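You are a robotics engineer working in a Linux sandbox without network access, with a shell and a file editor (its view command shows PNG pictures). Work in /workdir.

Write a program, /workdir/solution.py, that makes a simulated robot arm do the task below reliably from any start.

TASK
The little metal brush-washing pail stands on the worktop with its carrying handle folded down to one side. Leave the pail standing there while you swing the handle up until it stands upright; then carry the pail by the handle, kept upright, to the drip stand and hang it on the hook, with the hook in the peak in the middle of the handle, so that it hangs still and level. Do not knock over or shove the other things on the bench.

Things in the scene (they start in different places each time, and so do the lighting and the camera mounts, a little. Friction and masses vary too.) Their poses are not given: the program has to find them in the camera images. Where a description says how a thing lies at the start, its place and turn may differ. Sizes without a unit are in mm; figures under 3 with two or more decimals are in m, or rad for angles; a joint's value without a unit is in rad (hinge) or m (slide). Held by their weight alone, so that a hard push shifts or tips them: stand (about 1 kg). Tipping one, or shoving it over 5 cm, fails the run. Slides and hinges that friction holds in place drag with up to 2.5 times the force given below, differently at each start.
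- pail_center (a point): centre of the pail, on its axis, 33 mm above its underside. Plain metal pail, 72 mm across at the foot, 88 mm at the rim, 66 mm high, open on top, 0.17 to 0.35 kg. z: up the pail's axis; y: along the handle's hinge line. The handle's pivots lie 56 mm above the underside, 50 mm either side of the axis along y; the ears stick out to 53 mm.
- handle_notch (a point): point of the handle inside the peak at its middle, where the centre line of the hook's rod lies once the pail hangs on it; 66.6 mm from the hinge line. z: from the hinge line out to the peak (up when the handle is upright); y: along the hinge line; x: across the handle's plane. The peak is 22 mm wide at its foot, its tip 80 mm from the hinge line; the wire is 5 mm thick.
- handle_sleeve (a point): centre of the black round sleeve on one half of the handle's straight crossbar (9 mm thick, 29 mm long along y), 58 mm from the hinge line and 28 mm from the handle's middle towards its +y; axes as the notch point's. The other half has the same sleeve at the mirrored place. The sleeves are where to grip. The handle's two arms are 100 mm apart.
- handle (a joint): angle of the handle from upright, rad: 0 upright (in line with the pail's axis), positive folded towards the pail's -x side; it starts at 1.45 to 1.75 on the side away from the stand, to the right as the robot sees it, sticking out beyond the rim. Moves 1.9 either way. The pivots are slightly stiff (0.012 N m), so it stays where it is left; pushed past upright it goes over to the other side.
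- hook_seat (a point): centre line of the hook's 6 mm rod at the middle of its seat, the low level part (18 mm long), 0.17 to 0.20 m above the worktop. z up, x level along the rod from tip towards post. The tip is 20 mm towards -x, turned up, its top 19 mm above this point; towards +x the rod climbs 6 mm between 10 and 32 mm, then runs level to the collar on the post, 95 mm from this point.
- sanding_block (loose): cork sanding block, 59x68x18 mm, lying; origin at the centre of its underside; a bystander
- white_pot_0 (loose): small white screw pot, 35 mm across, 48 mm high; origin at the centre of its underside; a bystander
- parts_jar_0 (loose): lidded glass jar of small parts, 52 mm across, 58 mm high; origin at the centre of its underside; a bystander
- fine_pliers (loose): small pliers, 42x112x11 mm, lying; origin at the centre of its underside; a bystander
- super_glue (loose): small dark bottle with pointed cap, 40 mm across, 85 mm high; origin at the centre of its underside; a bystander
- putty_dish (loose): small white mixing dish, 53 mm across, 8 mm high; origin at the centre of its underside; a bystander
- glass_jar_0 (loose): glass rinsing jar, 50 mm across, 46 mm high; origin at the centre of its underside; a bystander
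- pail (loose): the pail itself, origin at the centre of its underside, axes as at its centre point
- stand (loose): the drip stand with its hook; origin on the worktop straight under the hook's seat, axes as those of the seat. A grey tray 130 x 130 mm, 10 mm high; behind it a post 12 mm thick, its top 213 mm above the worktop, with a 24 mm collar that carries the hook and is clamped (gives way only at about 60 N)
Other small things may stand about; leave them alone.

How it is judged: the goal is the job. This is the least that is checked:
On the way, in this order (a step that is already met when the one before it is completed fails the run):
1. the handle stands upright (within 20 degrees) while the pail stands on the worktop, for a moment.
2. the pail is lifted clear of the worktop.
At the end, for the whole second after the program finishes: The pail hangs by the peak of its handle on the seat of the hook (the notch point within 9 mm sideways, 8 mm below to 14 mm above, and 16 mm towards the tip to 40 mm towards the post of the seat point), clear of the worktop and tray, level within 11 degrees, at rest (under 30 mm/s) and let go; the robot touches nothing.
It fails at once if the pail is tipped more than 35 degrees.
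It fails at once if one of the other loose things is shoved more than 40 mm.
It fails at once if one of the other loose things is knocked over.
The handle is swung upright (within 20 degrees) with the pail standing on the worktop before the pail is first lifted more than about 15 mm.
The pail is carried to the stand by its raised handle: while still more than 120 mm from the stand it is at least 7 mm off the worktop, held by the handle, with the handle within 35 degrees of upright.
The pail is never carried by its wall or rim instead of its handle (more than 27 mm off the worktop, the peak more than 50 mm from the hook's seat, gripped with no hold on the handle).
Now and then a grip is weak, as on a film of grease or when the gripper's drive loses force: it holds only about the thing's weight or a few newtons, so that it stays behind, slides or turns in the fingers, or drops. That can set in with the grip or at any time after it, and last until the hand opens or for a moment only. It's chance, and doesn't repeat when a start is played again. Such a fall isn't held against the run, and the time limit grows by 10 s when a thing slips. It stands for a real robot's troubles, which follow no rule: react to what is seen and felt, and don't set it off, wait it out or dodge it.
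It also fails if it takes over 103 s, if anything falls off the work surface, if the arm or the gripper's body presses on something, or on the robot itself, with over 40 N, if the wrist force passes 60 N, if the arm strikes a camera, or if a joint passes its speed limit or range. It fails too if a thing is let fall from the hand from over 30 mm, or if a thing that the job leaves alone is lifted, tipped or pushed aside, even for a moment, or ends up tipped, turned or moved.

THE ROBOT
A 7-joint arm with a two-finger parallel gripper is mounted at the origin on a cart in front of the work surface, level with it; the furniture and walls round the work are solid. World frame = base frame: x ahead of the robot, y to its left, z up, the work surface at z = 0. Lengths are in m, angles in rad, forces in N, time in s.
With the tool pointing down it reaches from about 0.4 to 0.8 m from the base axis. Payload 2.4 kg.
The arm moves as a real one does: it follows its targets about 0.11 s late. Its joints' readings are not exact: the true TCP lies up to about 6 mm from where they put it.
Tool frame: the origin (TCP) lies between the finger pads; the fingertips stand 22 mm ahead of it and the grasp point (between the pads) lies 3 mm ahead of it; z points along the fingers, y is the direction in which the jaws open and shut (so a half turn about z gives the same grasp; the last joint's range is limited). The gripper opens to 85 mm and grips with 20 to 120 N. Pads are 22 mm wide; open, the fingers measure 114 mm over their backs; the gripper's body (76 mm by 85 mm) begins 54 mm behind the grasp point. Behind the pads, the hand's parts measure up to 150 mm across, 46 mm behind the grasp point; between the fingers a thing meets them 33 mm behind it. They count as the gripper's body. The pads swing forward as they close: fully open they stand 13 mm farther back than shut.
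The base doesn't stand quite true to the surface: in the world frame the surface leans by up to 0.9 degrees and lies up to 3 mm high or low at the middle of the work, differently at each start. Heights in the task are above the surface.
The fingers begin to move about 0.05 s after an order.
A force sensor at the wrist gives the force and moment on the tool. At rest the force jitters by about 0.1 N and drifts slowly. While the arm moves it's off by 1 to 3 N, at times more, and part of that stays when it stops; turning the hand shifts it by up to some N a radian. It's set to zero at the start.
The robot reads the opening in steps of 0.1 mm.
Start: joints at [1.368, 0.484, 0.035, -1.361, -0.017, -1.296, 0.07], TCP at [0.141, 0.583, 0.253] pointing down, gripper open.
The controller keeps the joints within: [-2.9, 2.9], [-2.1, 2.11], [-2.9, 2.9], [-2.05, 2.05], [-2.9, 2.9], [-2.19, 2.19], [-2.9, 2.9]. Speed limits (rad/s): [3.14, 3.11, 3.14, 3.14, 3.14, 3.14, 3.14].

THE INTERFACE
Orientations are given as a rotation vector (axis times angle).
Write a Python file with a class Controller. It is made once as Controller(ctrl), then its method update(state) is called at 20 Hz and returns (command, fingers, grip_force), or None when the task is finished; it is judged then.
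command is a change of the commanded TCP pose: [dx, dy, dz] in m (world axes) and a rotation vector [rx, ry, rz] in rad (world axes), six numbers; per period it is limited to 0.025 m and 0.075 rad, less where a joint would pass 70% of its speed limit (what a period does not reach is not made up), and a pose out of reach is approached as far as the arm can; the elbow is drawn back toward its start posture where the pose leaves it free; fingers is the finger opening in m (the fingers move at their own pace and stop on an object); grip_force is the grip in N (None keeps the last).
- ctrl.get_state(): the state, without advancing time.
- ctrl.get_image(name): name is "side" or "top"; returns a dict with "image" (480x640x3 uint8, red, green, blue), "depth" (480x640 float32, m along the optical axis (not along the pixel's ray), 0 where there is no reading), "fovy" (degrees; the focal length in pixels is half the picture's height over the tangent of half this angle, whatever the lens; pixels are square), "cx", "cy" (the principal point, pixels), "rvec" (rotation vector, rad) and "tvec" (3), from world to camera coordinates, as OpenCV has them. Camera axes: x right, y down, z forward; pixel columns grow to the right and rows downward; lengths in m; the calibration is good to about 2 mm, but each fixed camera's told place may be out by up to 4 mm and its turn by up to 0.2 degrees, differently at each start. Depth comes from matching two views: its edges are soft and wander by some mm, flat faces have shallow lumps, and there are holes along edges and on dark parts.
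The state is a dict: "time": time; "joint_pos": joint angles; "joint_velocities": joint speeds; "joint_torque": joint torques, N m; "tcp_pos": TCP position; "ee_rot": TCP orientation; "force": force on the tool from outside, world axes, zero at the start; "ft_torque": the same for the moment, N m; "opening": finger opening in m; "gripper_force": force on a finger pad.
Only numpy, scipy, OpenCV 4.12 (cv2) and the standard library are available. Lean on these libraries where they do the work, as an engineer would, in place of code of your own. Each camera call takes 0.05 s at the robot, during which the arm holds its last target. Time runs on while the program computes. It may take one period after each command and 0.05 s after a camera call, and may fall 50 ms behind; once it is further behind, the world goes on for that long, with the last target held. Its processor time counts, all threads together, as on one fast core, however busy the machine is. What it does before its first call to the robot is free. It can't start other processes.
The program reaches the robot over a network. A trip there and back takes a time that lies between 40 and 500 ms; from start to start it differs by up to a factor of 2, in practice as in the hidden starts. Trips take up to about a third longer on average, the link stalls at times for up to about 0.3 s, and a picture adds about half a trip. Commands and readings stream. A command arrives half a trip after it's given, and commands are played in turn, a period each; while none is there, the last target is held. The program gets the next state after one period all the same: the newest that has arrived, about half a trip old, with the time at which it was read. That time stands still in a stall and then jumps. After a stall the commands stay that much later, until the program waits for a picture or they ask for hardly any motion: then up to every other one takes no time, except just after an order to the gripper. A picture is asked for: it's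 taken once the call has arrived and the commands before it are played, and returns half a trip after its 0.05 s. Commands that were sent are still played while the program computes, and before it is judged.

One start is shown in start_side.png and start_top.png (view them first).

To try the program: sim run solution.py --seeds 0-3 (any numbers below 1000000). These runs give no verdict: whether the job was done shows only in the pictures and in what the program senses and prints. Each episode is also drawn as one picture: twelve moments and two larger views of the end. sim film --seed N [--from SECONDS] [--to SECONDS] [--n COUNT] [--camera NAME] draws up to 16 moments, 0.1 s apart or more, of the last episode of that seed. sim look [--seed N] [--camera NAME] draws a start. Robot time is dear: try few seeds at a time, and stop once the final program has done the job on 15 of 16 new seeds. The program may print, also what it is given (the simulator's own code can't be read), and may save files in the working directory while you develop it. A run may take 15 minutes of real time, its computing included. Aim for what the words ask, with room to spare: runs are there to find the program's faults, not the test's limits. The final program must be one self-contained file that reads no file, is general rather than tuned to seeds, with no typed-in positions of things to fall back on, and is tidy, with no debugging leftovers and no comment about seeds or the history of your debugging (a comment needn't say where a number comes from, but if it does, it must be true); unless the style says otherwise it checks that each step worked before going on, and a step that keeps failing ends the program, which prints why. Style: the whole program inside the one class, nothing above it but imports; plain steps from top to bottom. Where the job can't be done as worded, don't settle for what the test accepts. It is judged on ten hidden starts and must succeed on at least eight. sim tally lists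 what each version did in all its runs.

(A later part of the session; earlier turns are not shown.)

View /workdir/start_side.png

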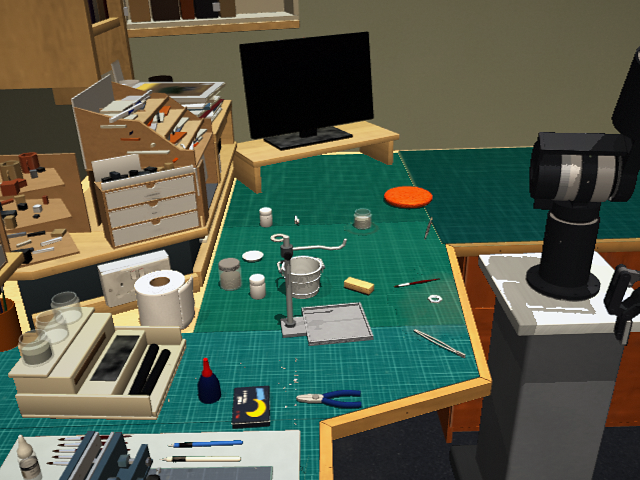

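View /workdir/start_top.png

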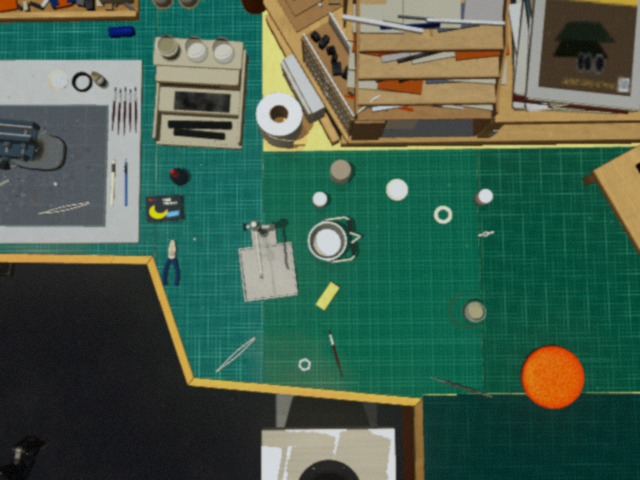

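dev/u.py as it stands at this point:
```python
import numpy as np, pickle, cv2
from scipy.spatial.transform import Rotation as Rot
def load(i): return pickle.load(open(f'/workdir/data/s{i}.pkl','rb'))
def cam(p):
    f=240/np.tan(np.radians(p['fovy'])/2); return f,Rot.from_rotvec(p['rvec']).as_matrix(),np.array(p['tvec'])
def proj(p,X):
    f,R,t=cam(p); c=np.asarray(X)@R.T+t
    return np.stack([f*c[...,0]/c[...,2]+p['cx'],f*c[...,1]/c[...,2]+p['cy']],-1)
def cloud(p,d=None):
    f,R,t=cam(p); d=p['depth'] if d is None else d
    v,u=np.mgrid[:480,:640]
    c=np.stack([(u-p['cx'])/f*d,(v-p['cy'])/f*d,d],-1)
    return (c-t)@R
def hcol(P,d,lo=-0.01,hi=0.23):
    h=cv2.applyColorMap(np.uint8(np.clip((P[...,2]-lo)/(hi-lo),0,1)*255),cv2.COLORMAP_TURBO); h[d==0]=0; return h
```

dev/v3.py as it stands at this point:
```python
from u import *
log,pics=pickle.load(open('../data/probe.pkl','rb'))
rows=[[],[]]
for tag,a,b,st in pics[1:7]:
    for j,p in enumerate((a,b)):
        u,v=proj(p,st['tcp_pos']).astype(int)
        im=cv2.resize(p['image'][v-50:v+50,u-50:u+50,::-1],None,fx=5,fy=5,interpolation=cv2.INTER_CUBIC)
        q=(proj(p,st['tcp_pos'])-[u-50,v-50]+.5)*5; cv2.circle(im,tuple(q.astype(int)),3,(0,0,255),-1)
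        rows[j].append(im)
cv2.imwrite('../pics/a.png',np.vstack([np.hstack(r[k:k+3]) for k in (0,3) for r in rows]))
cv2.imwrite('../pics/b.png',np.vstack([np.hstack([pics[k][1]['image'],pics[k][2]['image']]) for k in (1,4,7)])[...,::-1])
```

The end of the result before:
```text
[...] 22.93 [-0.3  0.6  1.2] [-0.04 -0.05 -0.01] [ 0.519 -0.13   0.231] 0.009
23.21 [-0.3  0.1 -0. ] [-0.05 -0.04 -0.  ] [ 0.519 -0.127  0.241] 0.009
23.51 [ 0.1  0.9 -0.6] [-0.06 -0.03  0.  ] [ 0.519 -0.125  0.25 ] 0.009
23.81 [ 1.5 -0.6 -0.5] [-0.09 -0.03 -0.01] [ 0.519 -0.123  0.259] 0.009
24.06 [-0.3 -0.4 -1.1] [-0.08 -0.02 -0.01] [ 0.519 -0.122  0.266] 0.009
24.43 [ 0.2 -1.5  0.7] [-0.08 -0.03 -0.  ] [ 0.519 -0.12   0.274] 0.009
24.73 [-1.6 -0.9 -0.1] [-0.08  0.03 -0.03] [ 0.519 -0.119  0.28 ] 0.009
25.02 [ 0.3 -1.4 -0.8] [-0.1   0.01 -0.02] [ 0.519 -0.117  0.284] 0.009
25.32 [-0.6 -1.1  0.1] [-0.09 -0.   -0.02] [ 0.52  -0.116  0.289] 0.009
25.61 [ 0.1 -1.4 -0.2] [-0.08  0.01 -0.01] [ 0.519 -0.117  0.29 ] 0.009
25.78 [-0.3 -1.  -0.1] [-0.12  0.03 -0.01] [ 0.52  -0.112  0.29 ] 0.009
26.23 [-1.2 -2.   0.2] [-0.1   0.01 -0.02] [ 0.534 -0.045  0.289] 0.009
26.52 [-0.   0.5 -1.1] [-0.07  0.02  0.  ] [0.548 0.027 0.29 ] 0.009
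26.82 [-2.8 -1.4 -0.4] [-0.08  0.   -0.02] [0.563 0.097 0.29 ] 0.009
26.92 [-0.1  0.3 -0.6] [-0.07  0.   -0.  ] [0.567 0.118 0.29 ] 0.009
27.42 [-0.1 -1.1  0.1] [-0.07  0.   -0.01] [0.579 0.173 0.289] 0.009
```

```bash
cd /workdir; for s in $(seq 7 41); do sim look --seed $s --camera top >/dev/null; done; python3 - <<'E'
import cv2,numpy as np
ims=[cv2.imread(f'pics/look_{k}.png') for k in range(1,37)]
print(ims[0].shape)
s=ims[0].shape[1]/640
ims=[cv2.resize(i[int(130*s):int(370*s),int(180*s):int(520*s)],(340,240),interpolation=cv2.INTER_AREA) for i in ims]
for k,i in enumerate(ims): cv2.putText(i,str(k+6),(3,230),0,.7,(255,255,255),2)
cv2.imwrite('pics/a.png',np.vstack([np.hstack(ims[r*6:r*6+6]) for r in range(6)]))
E
```

View /workdir/pics/a.png

```text
(480, 640, 3)
```

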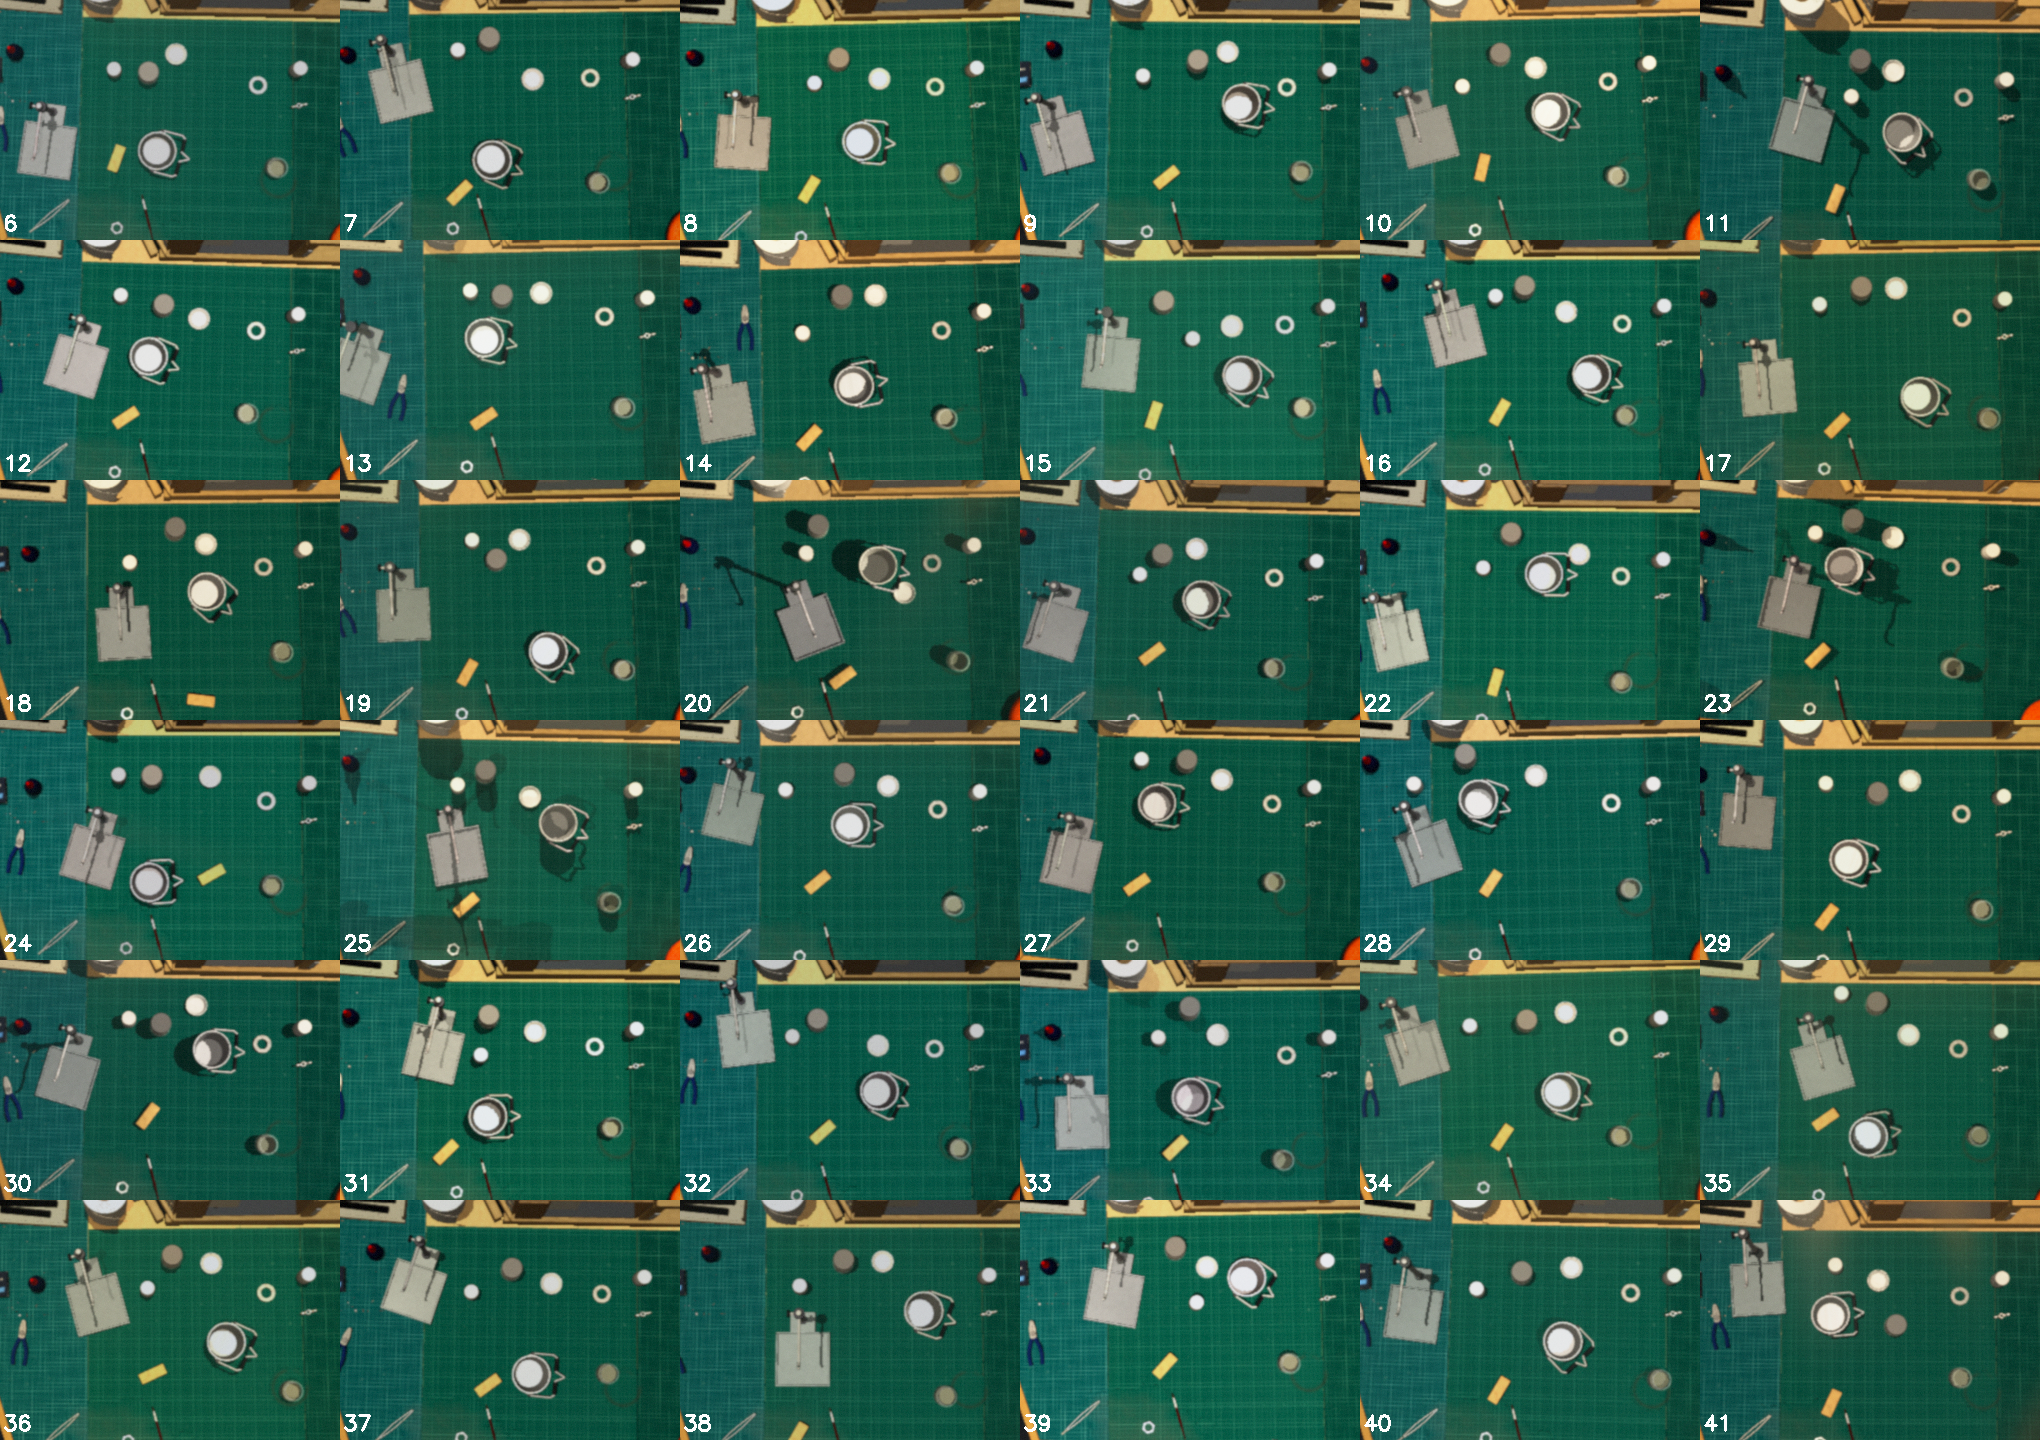

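```bash
cd /workdir/dev; python3 -c "import scipy;print(scipy.__version__)"; cat > v4.py <<'E'
from u import *
# big crops of the stand and pail, side view, and rectified top
rows=[]
for i,(x,y) in zip((1,4),((215,205),(240,200))):
    d=load(i); im=np.mean([q['image'] for q in d['side']],0).astype(np.uint8)
    rows.append(cv2.resize(im[y:y+160,x:x+130,::-1],None,fx=7,fy=7,interpolation=cv2.INTER_CUBIC))
cv2.imwrite('../pics/a.png',np.hstack(rows))
log,pics=pickle.load(open('../data/probe.pkl','rb'))
E
python3 v4.py
```

View /workdir/pics/a.png

```text
1.16.1
```

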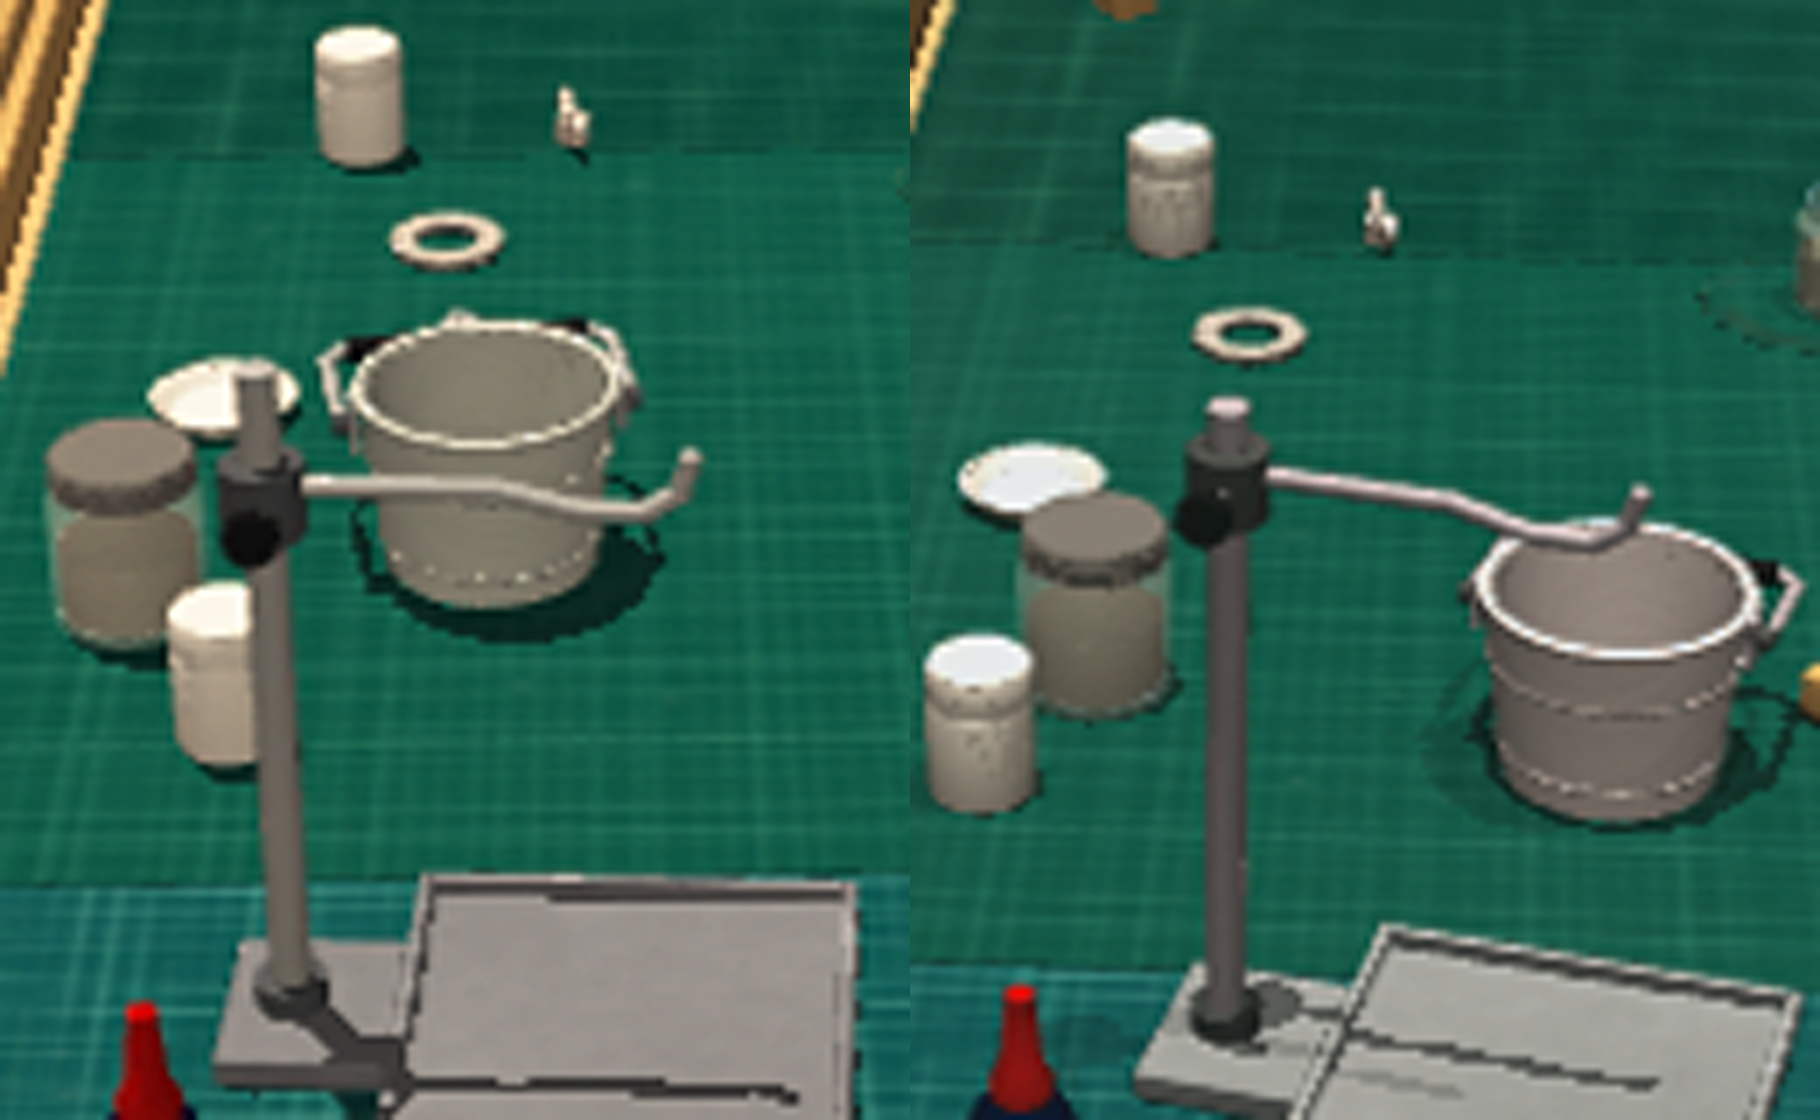

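```bash
cd /workdir/dev; cat > dims.py <<'E'
from u import *
from scipy.optimize import minimize, differential_evolution as DE
def view(ps):
    p=ps[0]; f,R,t=cam(p); im=np.mean([q['image'] for q in ps],0).astype(np.float32)
    return dict(f=f,R=R,t=t,c=np.array([p['cx'],p['cy']]),light=im.min(2),plain=np.minimum(im[...,0]-im[...,1],0),im=im,P=cloud(p),p=p)
def pr(v,X):
    c=X@v['R'].T+v['t']; return c[...,:2]/c[...,2:]*v['f']+v['c']
def dense(P,step=.002):
    P=np.array(P,float); s=np.r_[0,np.cumsum(np.linalg.norm(np.diff(P,axis=0),axis=1))]
    q=np.linspace(0,s[-1],max(3,int(s[-1]/step))); return np.stack([np.interp(q,s,a) for a in P.T],1)
def ring(r,z,n=48,x=0): a=np.linspace(0,2*np.pi,n+1); return np.c_[x+r*np.cos(a),r*np.sin(a),np.full(n+1,z)]
def outl(v,V):
    i=cv2.convexHull(pr(v,V).astype(np.float32),returnPoints=False)[:,0]; return dense(V[np.r_[i,i[0]]])
def sc(v,X,kind,mean=True):
    uv=pr(v,X); d=np.gradient(uv,axis=0); n=d[:,::-1]*[1,-1]/(np.linalg.norm(d,axis=1,keepdims=True)+1e-9)
    img,taps={'wire':('light',[(0,1),(-2.2,-.5),(2.2,-.5)]),'edge':('plain',[(-.8,1),(.8,-1)])}[kind]
    r=sum(w*cv2.remap(v[img],(uv+o*n).astype(np.float32)[None],None,cv2.INTER_CUBIC)[0] for o,w in taps)
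    return np.arcsinh(r/20).mean()*(1 if mean else len(r))
def box(x0,x1,w,z0,z1): return np.array([[x,y,z] for x in(x0,x1) for y in(-w,w) for z in(z0,z1)])
def plane(v):
    P=v['P']; m=(P[...,0]>.35)&(P[...,0]<.78)&(abs(P[...,1])<.35)&(abs(P[...,2])<.025)&(v['plain']<-25); Q=P[m]
    c=np.linalg.lstsq(np.c_[Q[:,:2],np.ones(len(Q))],Q[:,2],rcond=None)[0]; return c
def draw(v,curves,half=70,k=6):
    uv=np.vstack([pr(v,c) for c in curves]); u0,v0=(((uv.min(0)+uv.max(0))/2)-half).astype(int)
    im=cv2.resize(v['im'][v0:v0+2*half,u0:u0+2*half,::-1].astype(np.uint8),None,fx=k,fy=k,interpolation=cv2.INTER_CUBIC)
    for q in (uv-[u0,v0]+.5)*k: cv2.circle(im,tuple(q.astype(int)),1,(0,0,255),-1)
    return im
def back(v,u,w,z):
    d=v['R'].T@np.r_[(np.array([u,w])-v['c'])/v['f'],1]; o=-v['R'].T@v['t']; return o+d*(z-o[2])/d[2]
if __name__=='__main__':
  init=[(269,219,8),(224,239,-2),(292,287,-16),(262,278,-12),(231,275,-12),(272,240,-17)]
  out=[]
  for i in range(6):
    d=load(i); T,S=view(d['top']),view(d['side']); pl=(plane(T)+plane(S))/2; lean=Rot.from_rotvec([pl[1],-pl[0],0])
    c0=S['c'].copy(); p0=back(T,*init[i][:2],0)
    def W(q,X): return (lean*Rot.from_euler('z',q[2])).apply(X)+[q[0],q[1],0]
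    def tray(q,v): return outl(v,W(q,box(-q[3],q[3],q[4],0,.01)))
    q=DE(lambda q:-sc(T,tray(q,T),'edge'),[(p0[0]-.01,p0[0]+.01),(p0[1]-.01,p0[1]+.01),np.radians([init[i][2]-6,init[i][2]+6]),(.06,.07),(.06,.07)],seed=0,popsize=8,tol=1e-3,polish=False).x
    def f(o): S['c']=c0+o; return -sc(S,tray(q,S),'edge')
    o=DE(f,[(-6,6)]*2,seed=0,tol=1e-3,polish=False).x; f(o)
    post=lambda a,v:outl(v,W(q,np.vstack([ring(.006,.02,x=a[0]),ring(.006,.213,x=a[0])])+[0,a[1],0]))
    a=DE(lambda a:-sc(S,post([a[0],0],S),'edge'),[(.07,.13)],seed=0,tol=1e-3,polish=False).x
    hook=lambda h:W(q,dense(np.array([[-.02,0,.016],[-.018,0,.007],[-.009,0,0],[.01,0,0],[.032,0,.006],[a[0]-h[0]-.013,0,.006]])+h))
    h=DE(lambda h:-sc(S,hook(h),'wire')-sc(T,hook(h),'wire'),[(-.02,.02),(-.005,.005),(.16,.21)],seed=0,tol=1e-3,polish=False).x
    print(i,'tray',(q*1e3).round(1),'off',o.round(2),'post',(a*1e3).round(1),'hook',(h*1e3).round(1),'scores',[round(float(x),2) for x in(sc(T,tray(q,T),'edge'),sc(S,tray(q,S),'edge'),sc(S,hook(h),'wire'),sc(T,hook(h),'wire'))])
    if i<3: out.append(np.vstack([draw(v,[tray(q,v),post([a[0],0],v),hook(h)],80,4) for v in (T,S)]))
  cv2.imwrite('../pics/a.png',np.hstack(out))
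E
time python3 dims.py
```

View /workdir/pics/a.png

```text
0 tray [665.7 149.  158.3  66.2  66.9] off [2.28 1.23] post [95.2] hook [  2.2   1.4 200. ] scores [1.37, 1.44, 2.81, 0.84]
1 tray [589.4 236.  -65.4  66.2  65.9] off [-0.99 -1.65] post [94.8] hook [  0.5  -0.6 171.9] scores [1.4, 1.56, 2.31, 1.04]
2 tray [ 481.6   82.5 -314.6   66.7   67.6] off [-1.09  3.22] post [94.7] hook [ -1.    2.7 191.2] scores [1.35, 1.33, 2.88, 0.95]
3 tray [ 502.8  154.4 -236.9   66.1   66.2] off [0.17 0.93] post [95.3] hook [1.000e-01 5.000e+00 1.784e+02] scores [1.43, 1.67, 2.65, 0.25]
4 tray [ 542.9  216.3 -231.3   66.2   66.2] off [-2.62 -0.56] post [95.3] hook [  2.5   1.1 188.2] scores [1.47, 1.4, 2.59, 0.52]
5 tray [ 606.8  126.5 -322.4   66.1   66.1] off [-0.67 -0.09] post [95.2] hook [7.000e-01 1.000e-01 2.022e+02] scores [1.57, 1.81, 2.73, 0.9]

real	0m11.234s
user	0m11.318s
sys	0m0.449s
```

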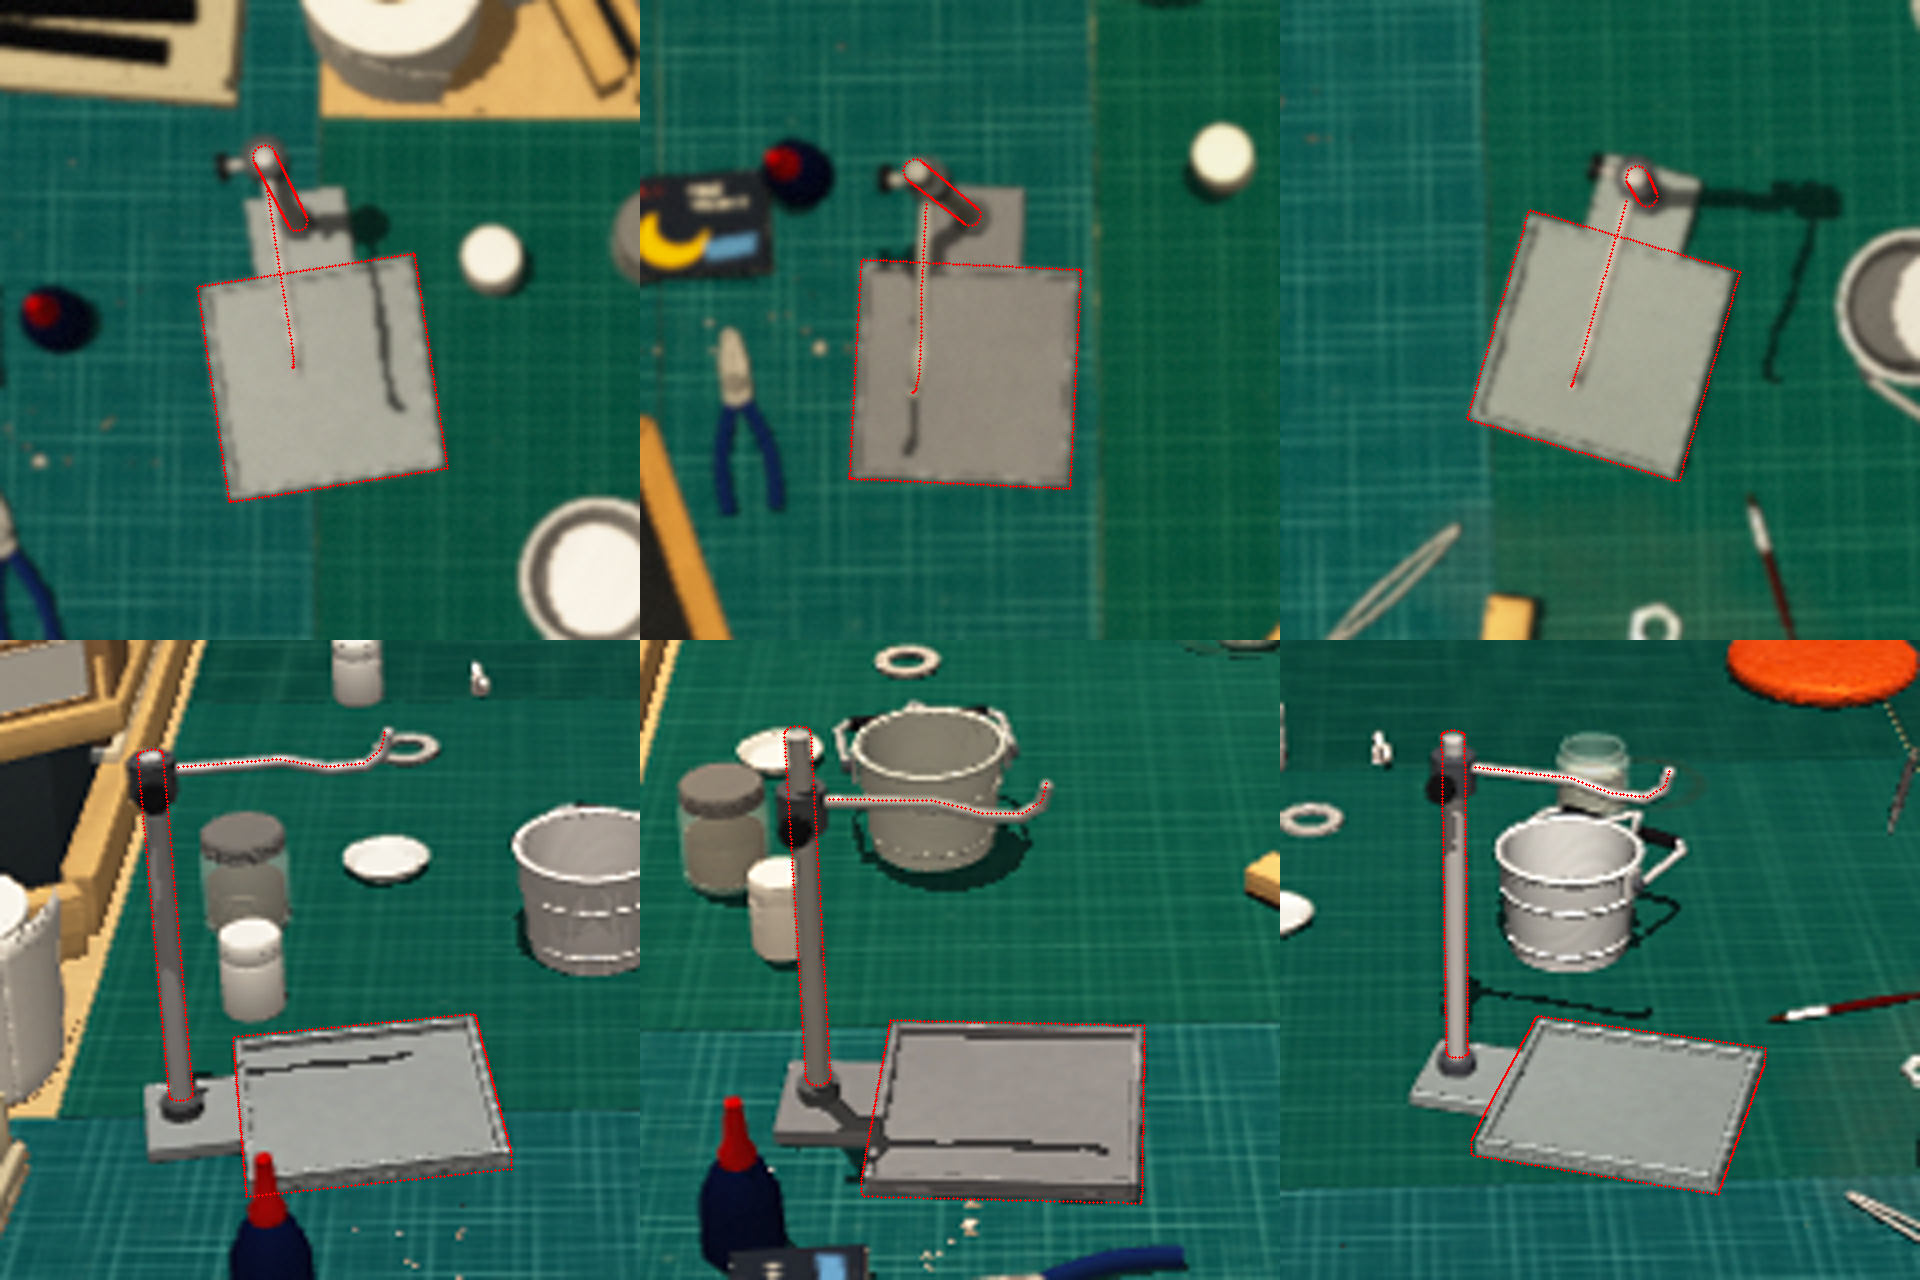

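```bash
cd /workdir/dev; cat > dims2.py <<'E'
from dims import *
offs=[(2.28,1.23),(-.99,-1.65),(-1.09,3.22),(.17,.93),(-2.62,-.56),(-.67,-.09)]
init=[(337,269,-32),(337,215,9),(369,278,-33),(416,232,-3),(310,282,-13),(347,246,-25)]
out=[]
for i in range(6):
    d=load(i); T,S=view(d['top']),view(d['side']); pl=(plane(T)+plane(S))/2; lean=Rot.from_rotvec([pl[1],-pl[0],0]); S['c']=S['c']+offs[i]
    p0=back(T,*init[i][:2],.065)
    W=lambda q,X:lean.apply(X)+q[:3]
    a=minimize(lambda q:-sc(T,W(np.r_[q[:2]/1e3,0],ring(q[2]/1e3,.065,100)),'wire'),np.r_[p0[:2]*1e3,43],method='Nelder-Mead',options=dict(initial_simplex=np.r_[p0[:2]*1e3,43]+np.vstack([np.zeros(3),np.eye(3)*2]))).x/1e3
    def nm(f,x0,s=2): x0=np.array(x0,float); return minimize(lambda x:f(x/1e3),x0,method='Nelder-Mead',options=dict(initial_simplex=x0+np.vstack([0*x0,np.eye(len(x0))*s]),xatol=.02,fatol=1e-3)).x/1e3
    b=nm(lambda q:-sc(S,W(np.r_[q[0],a[1],0],ring(q[2],q[1],100)),'wire'),[a[0]*1e3,65,43])
    body=lambda q,v:outl(v,W(np.r_[b[0],a[1],q[0]],np.vstack([ring(q[1],0),ring(q[2],.063),ring(q[2],.066)])))
    c=nm(lambda q:-sc(S,body(q,S),'edge'),[0,36,45])
    e=nm(lambda q:-sc(T,outl(T,W(np.r_[q[:2],0],ring(q[2],.065))),'edge'),[a[0]*1e3,a[1]*1e3,46])
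    def H(q):
        R=Rot.from_euler('z',q[0]*10+np.pi/2); Rh=Rot.from_euler('y',-q[1]*10); o=[]
        for P in ([[0,.05,.005],[0,.05,q[2]],[0,.044,.057]],[[0,-.05,.005],[0,-.05,q[2]],[0,-.044,.057]],[[0,q[3],.058],[0,0,q[4]],[0,-q[3],.058]]):
            o.append(W(np.r_[a[:2],0],R.apply(Rh.apply(dense(P))+[0,0,.056])))
        return o
    g=DE(lambda q:-sum(sc(v,x,'wire',False) for v in (T,S) for x in H(q)),[np.radians([init[i][2]-6,init[i][2]+6])/10,(.13,.19),(.045,.058),(.009,.015),(.075,.084)],seed=0,popsize=8,tol=1e-3,polish=False).x
    print(i,'top rim',(a*1e3).round(1),'side rim x z r',(b*1e3).round(1),'body',(c*1e3).round(1),'top edge',(e*1e3).round(1),'handle',(g*1e3).round(1))
    out.append(np.vstack([draw(v,H(g)+[W(np.r_[a[:2],0],ring(a[2],.065))],42,4) for v in (T,S)]))
log,pics=pickle.load(open('../data/probe.pkl','rb'))
o2=[]
for tag,a,b,st in pics[1:7]:
    R=Rot.from_rotvec(st['ee_rot']); op=st['opening']; col=[]
    for p in (a,b):
        v=view([p]); c0=v['c'].copy(); tip=.022-.013*(op/.085)**2.7
        def F(s): return outl(v,R.apply(box(-.011,.011,.0035,tip-.03,tip)+[0,s*(op/2+.0035),0])+st['tcp_pos'])
        def f(o): v['c']=c0+o; return -sc(v,F(1),'edge')-sc(v,F(-1),'edge')
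        o=DE(f,[(-6,6)]*2,seed=0,tol=1e-3,polish=False).x; print(tag,o.round(2),round(f(o),2))
        col.append(draw(v,[F(1),F(-1)],28,6))
    o2.append(np.vstack(col))
cv2.imwrite('../pics/a.png',np.vstack([np.hstack(out),np.hstack(o2)]))
E
time python3 dims2.py
```

View /workdir/pics/a.png

```text
0 top rim [543.2 -17.7  43.6] side rim x z r [544.5  66.3  43.3] body [ 1.1 37.4 46.2] top edge [543.1 -18.7  48.1] handle [-51.1 160.4  49.3  11.6  81.3]
1 top rim [634.8 -37.9  43.5] side rim x z r [634.2  65.5  43. ] body [ 1.3 37.4 43.5] top edge [634.6 -37.4  47.5] handle [ 15.1 161.7  54.5  13.1  79.3]
2 top rim [ 499.6 -104.    43.4] side rim x z r [499.5  65.1  43.3] body [ 0.3 37.4 45.3] top edge [ 499.7 -104.7   47.5] handle [-62.8 155.6  50.3  11.3  83.6]
3 top rim [ 608.9 -215.6   43.6] side rim x z r [608.5  69.9  43.4] body [ 3.9 36.1 47.8] top edge [ 608.8 -214.1   48.1] handle [-15.7 159.5  49.2   9.6  82.2]
4 top rim [519.6  26.5  43.3] side rim x z r [519.9  66.9  43.2] body [ 0.3 35.2 47.6] top edge [519.4  26.3  47.6] handle [-25.7 167.1  49.3  10.3  82. ]
5 top rim [584.2 -58.   43.3] side rim x z r [584.3  64.9  43. ] body [-2.  35.8 45.9] top edge [584.9 -58.   47.4] handle [-46.4 148.7  50.   11.3  81.5]
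fwd open [-1.08  0.76] -1.55
fwd open [2.17 3.79] -2.77
fwd 30 [-1.24  0.52] -1.56
fwd 30 [2.24 4.  ] -1.85
fwd shut [-3.43  0.89] -0.72
fwd shut [2.02 4.28] -2.42
swing [-2.27  0.52] -1.51
swing [1.47 3.06] -2.07
z90 [ 0.3  -4.27] -0.48
z90 [1.96 3.31] -2.01
z90 9 [ 5.73 -5.92] -0.04
z90 9 [2.02 3.37] -2.19

real	0m26.847s
user	0m27.103s
sys	0m0.402s
```

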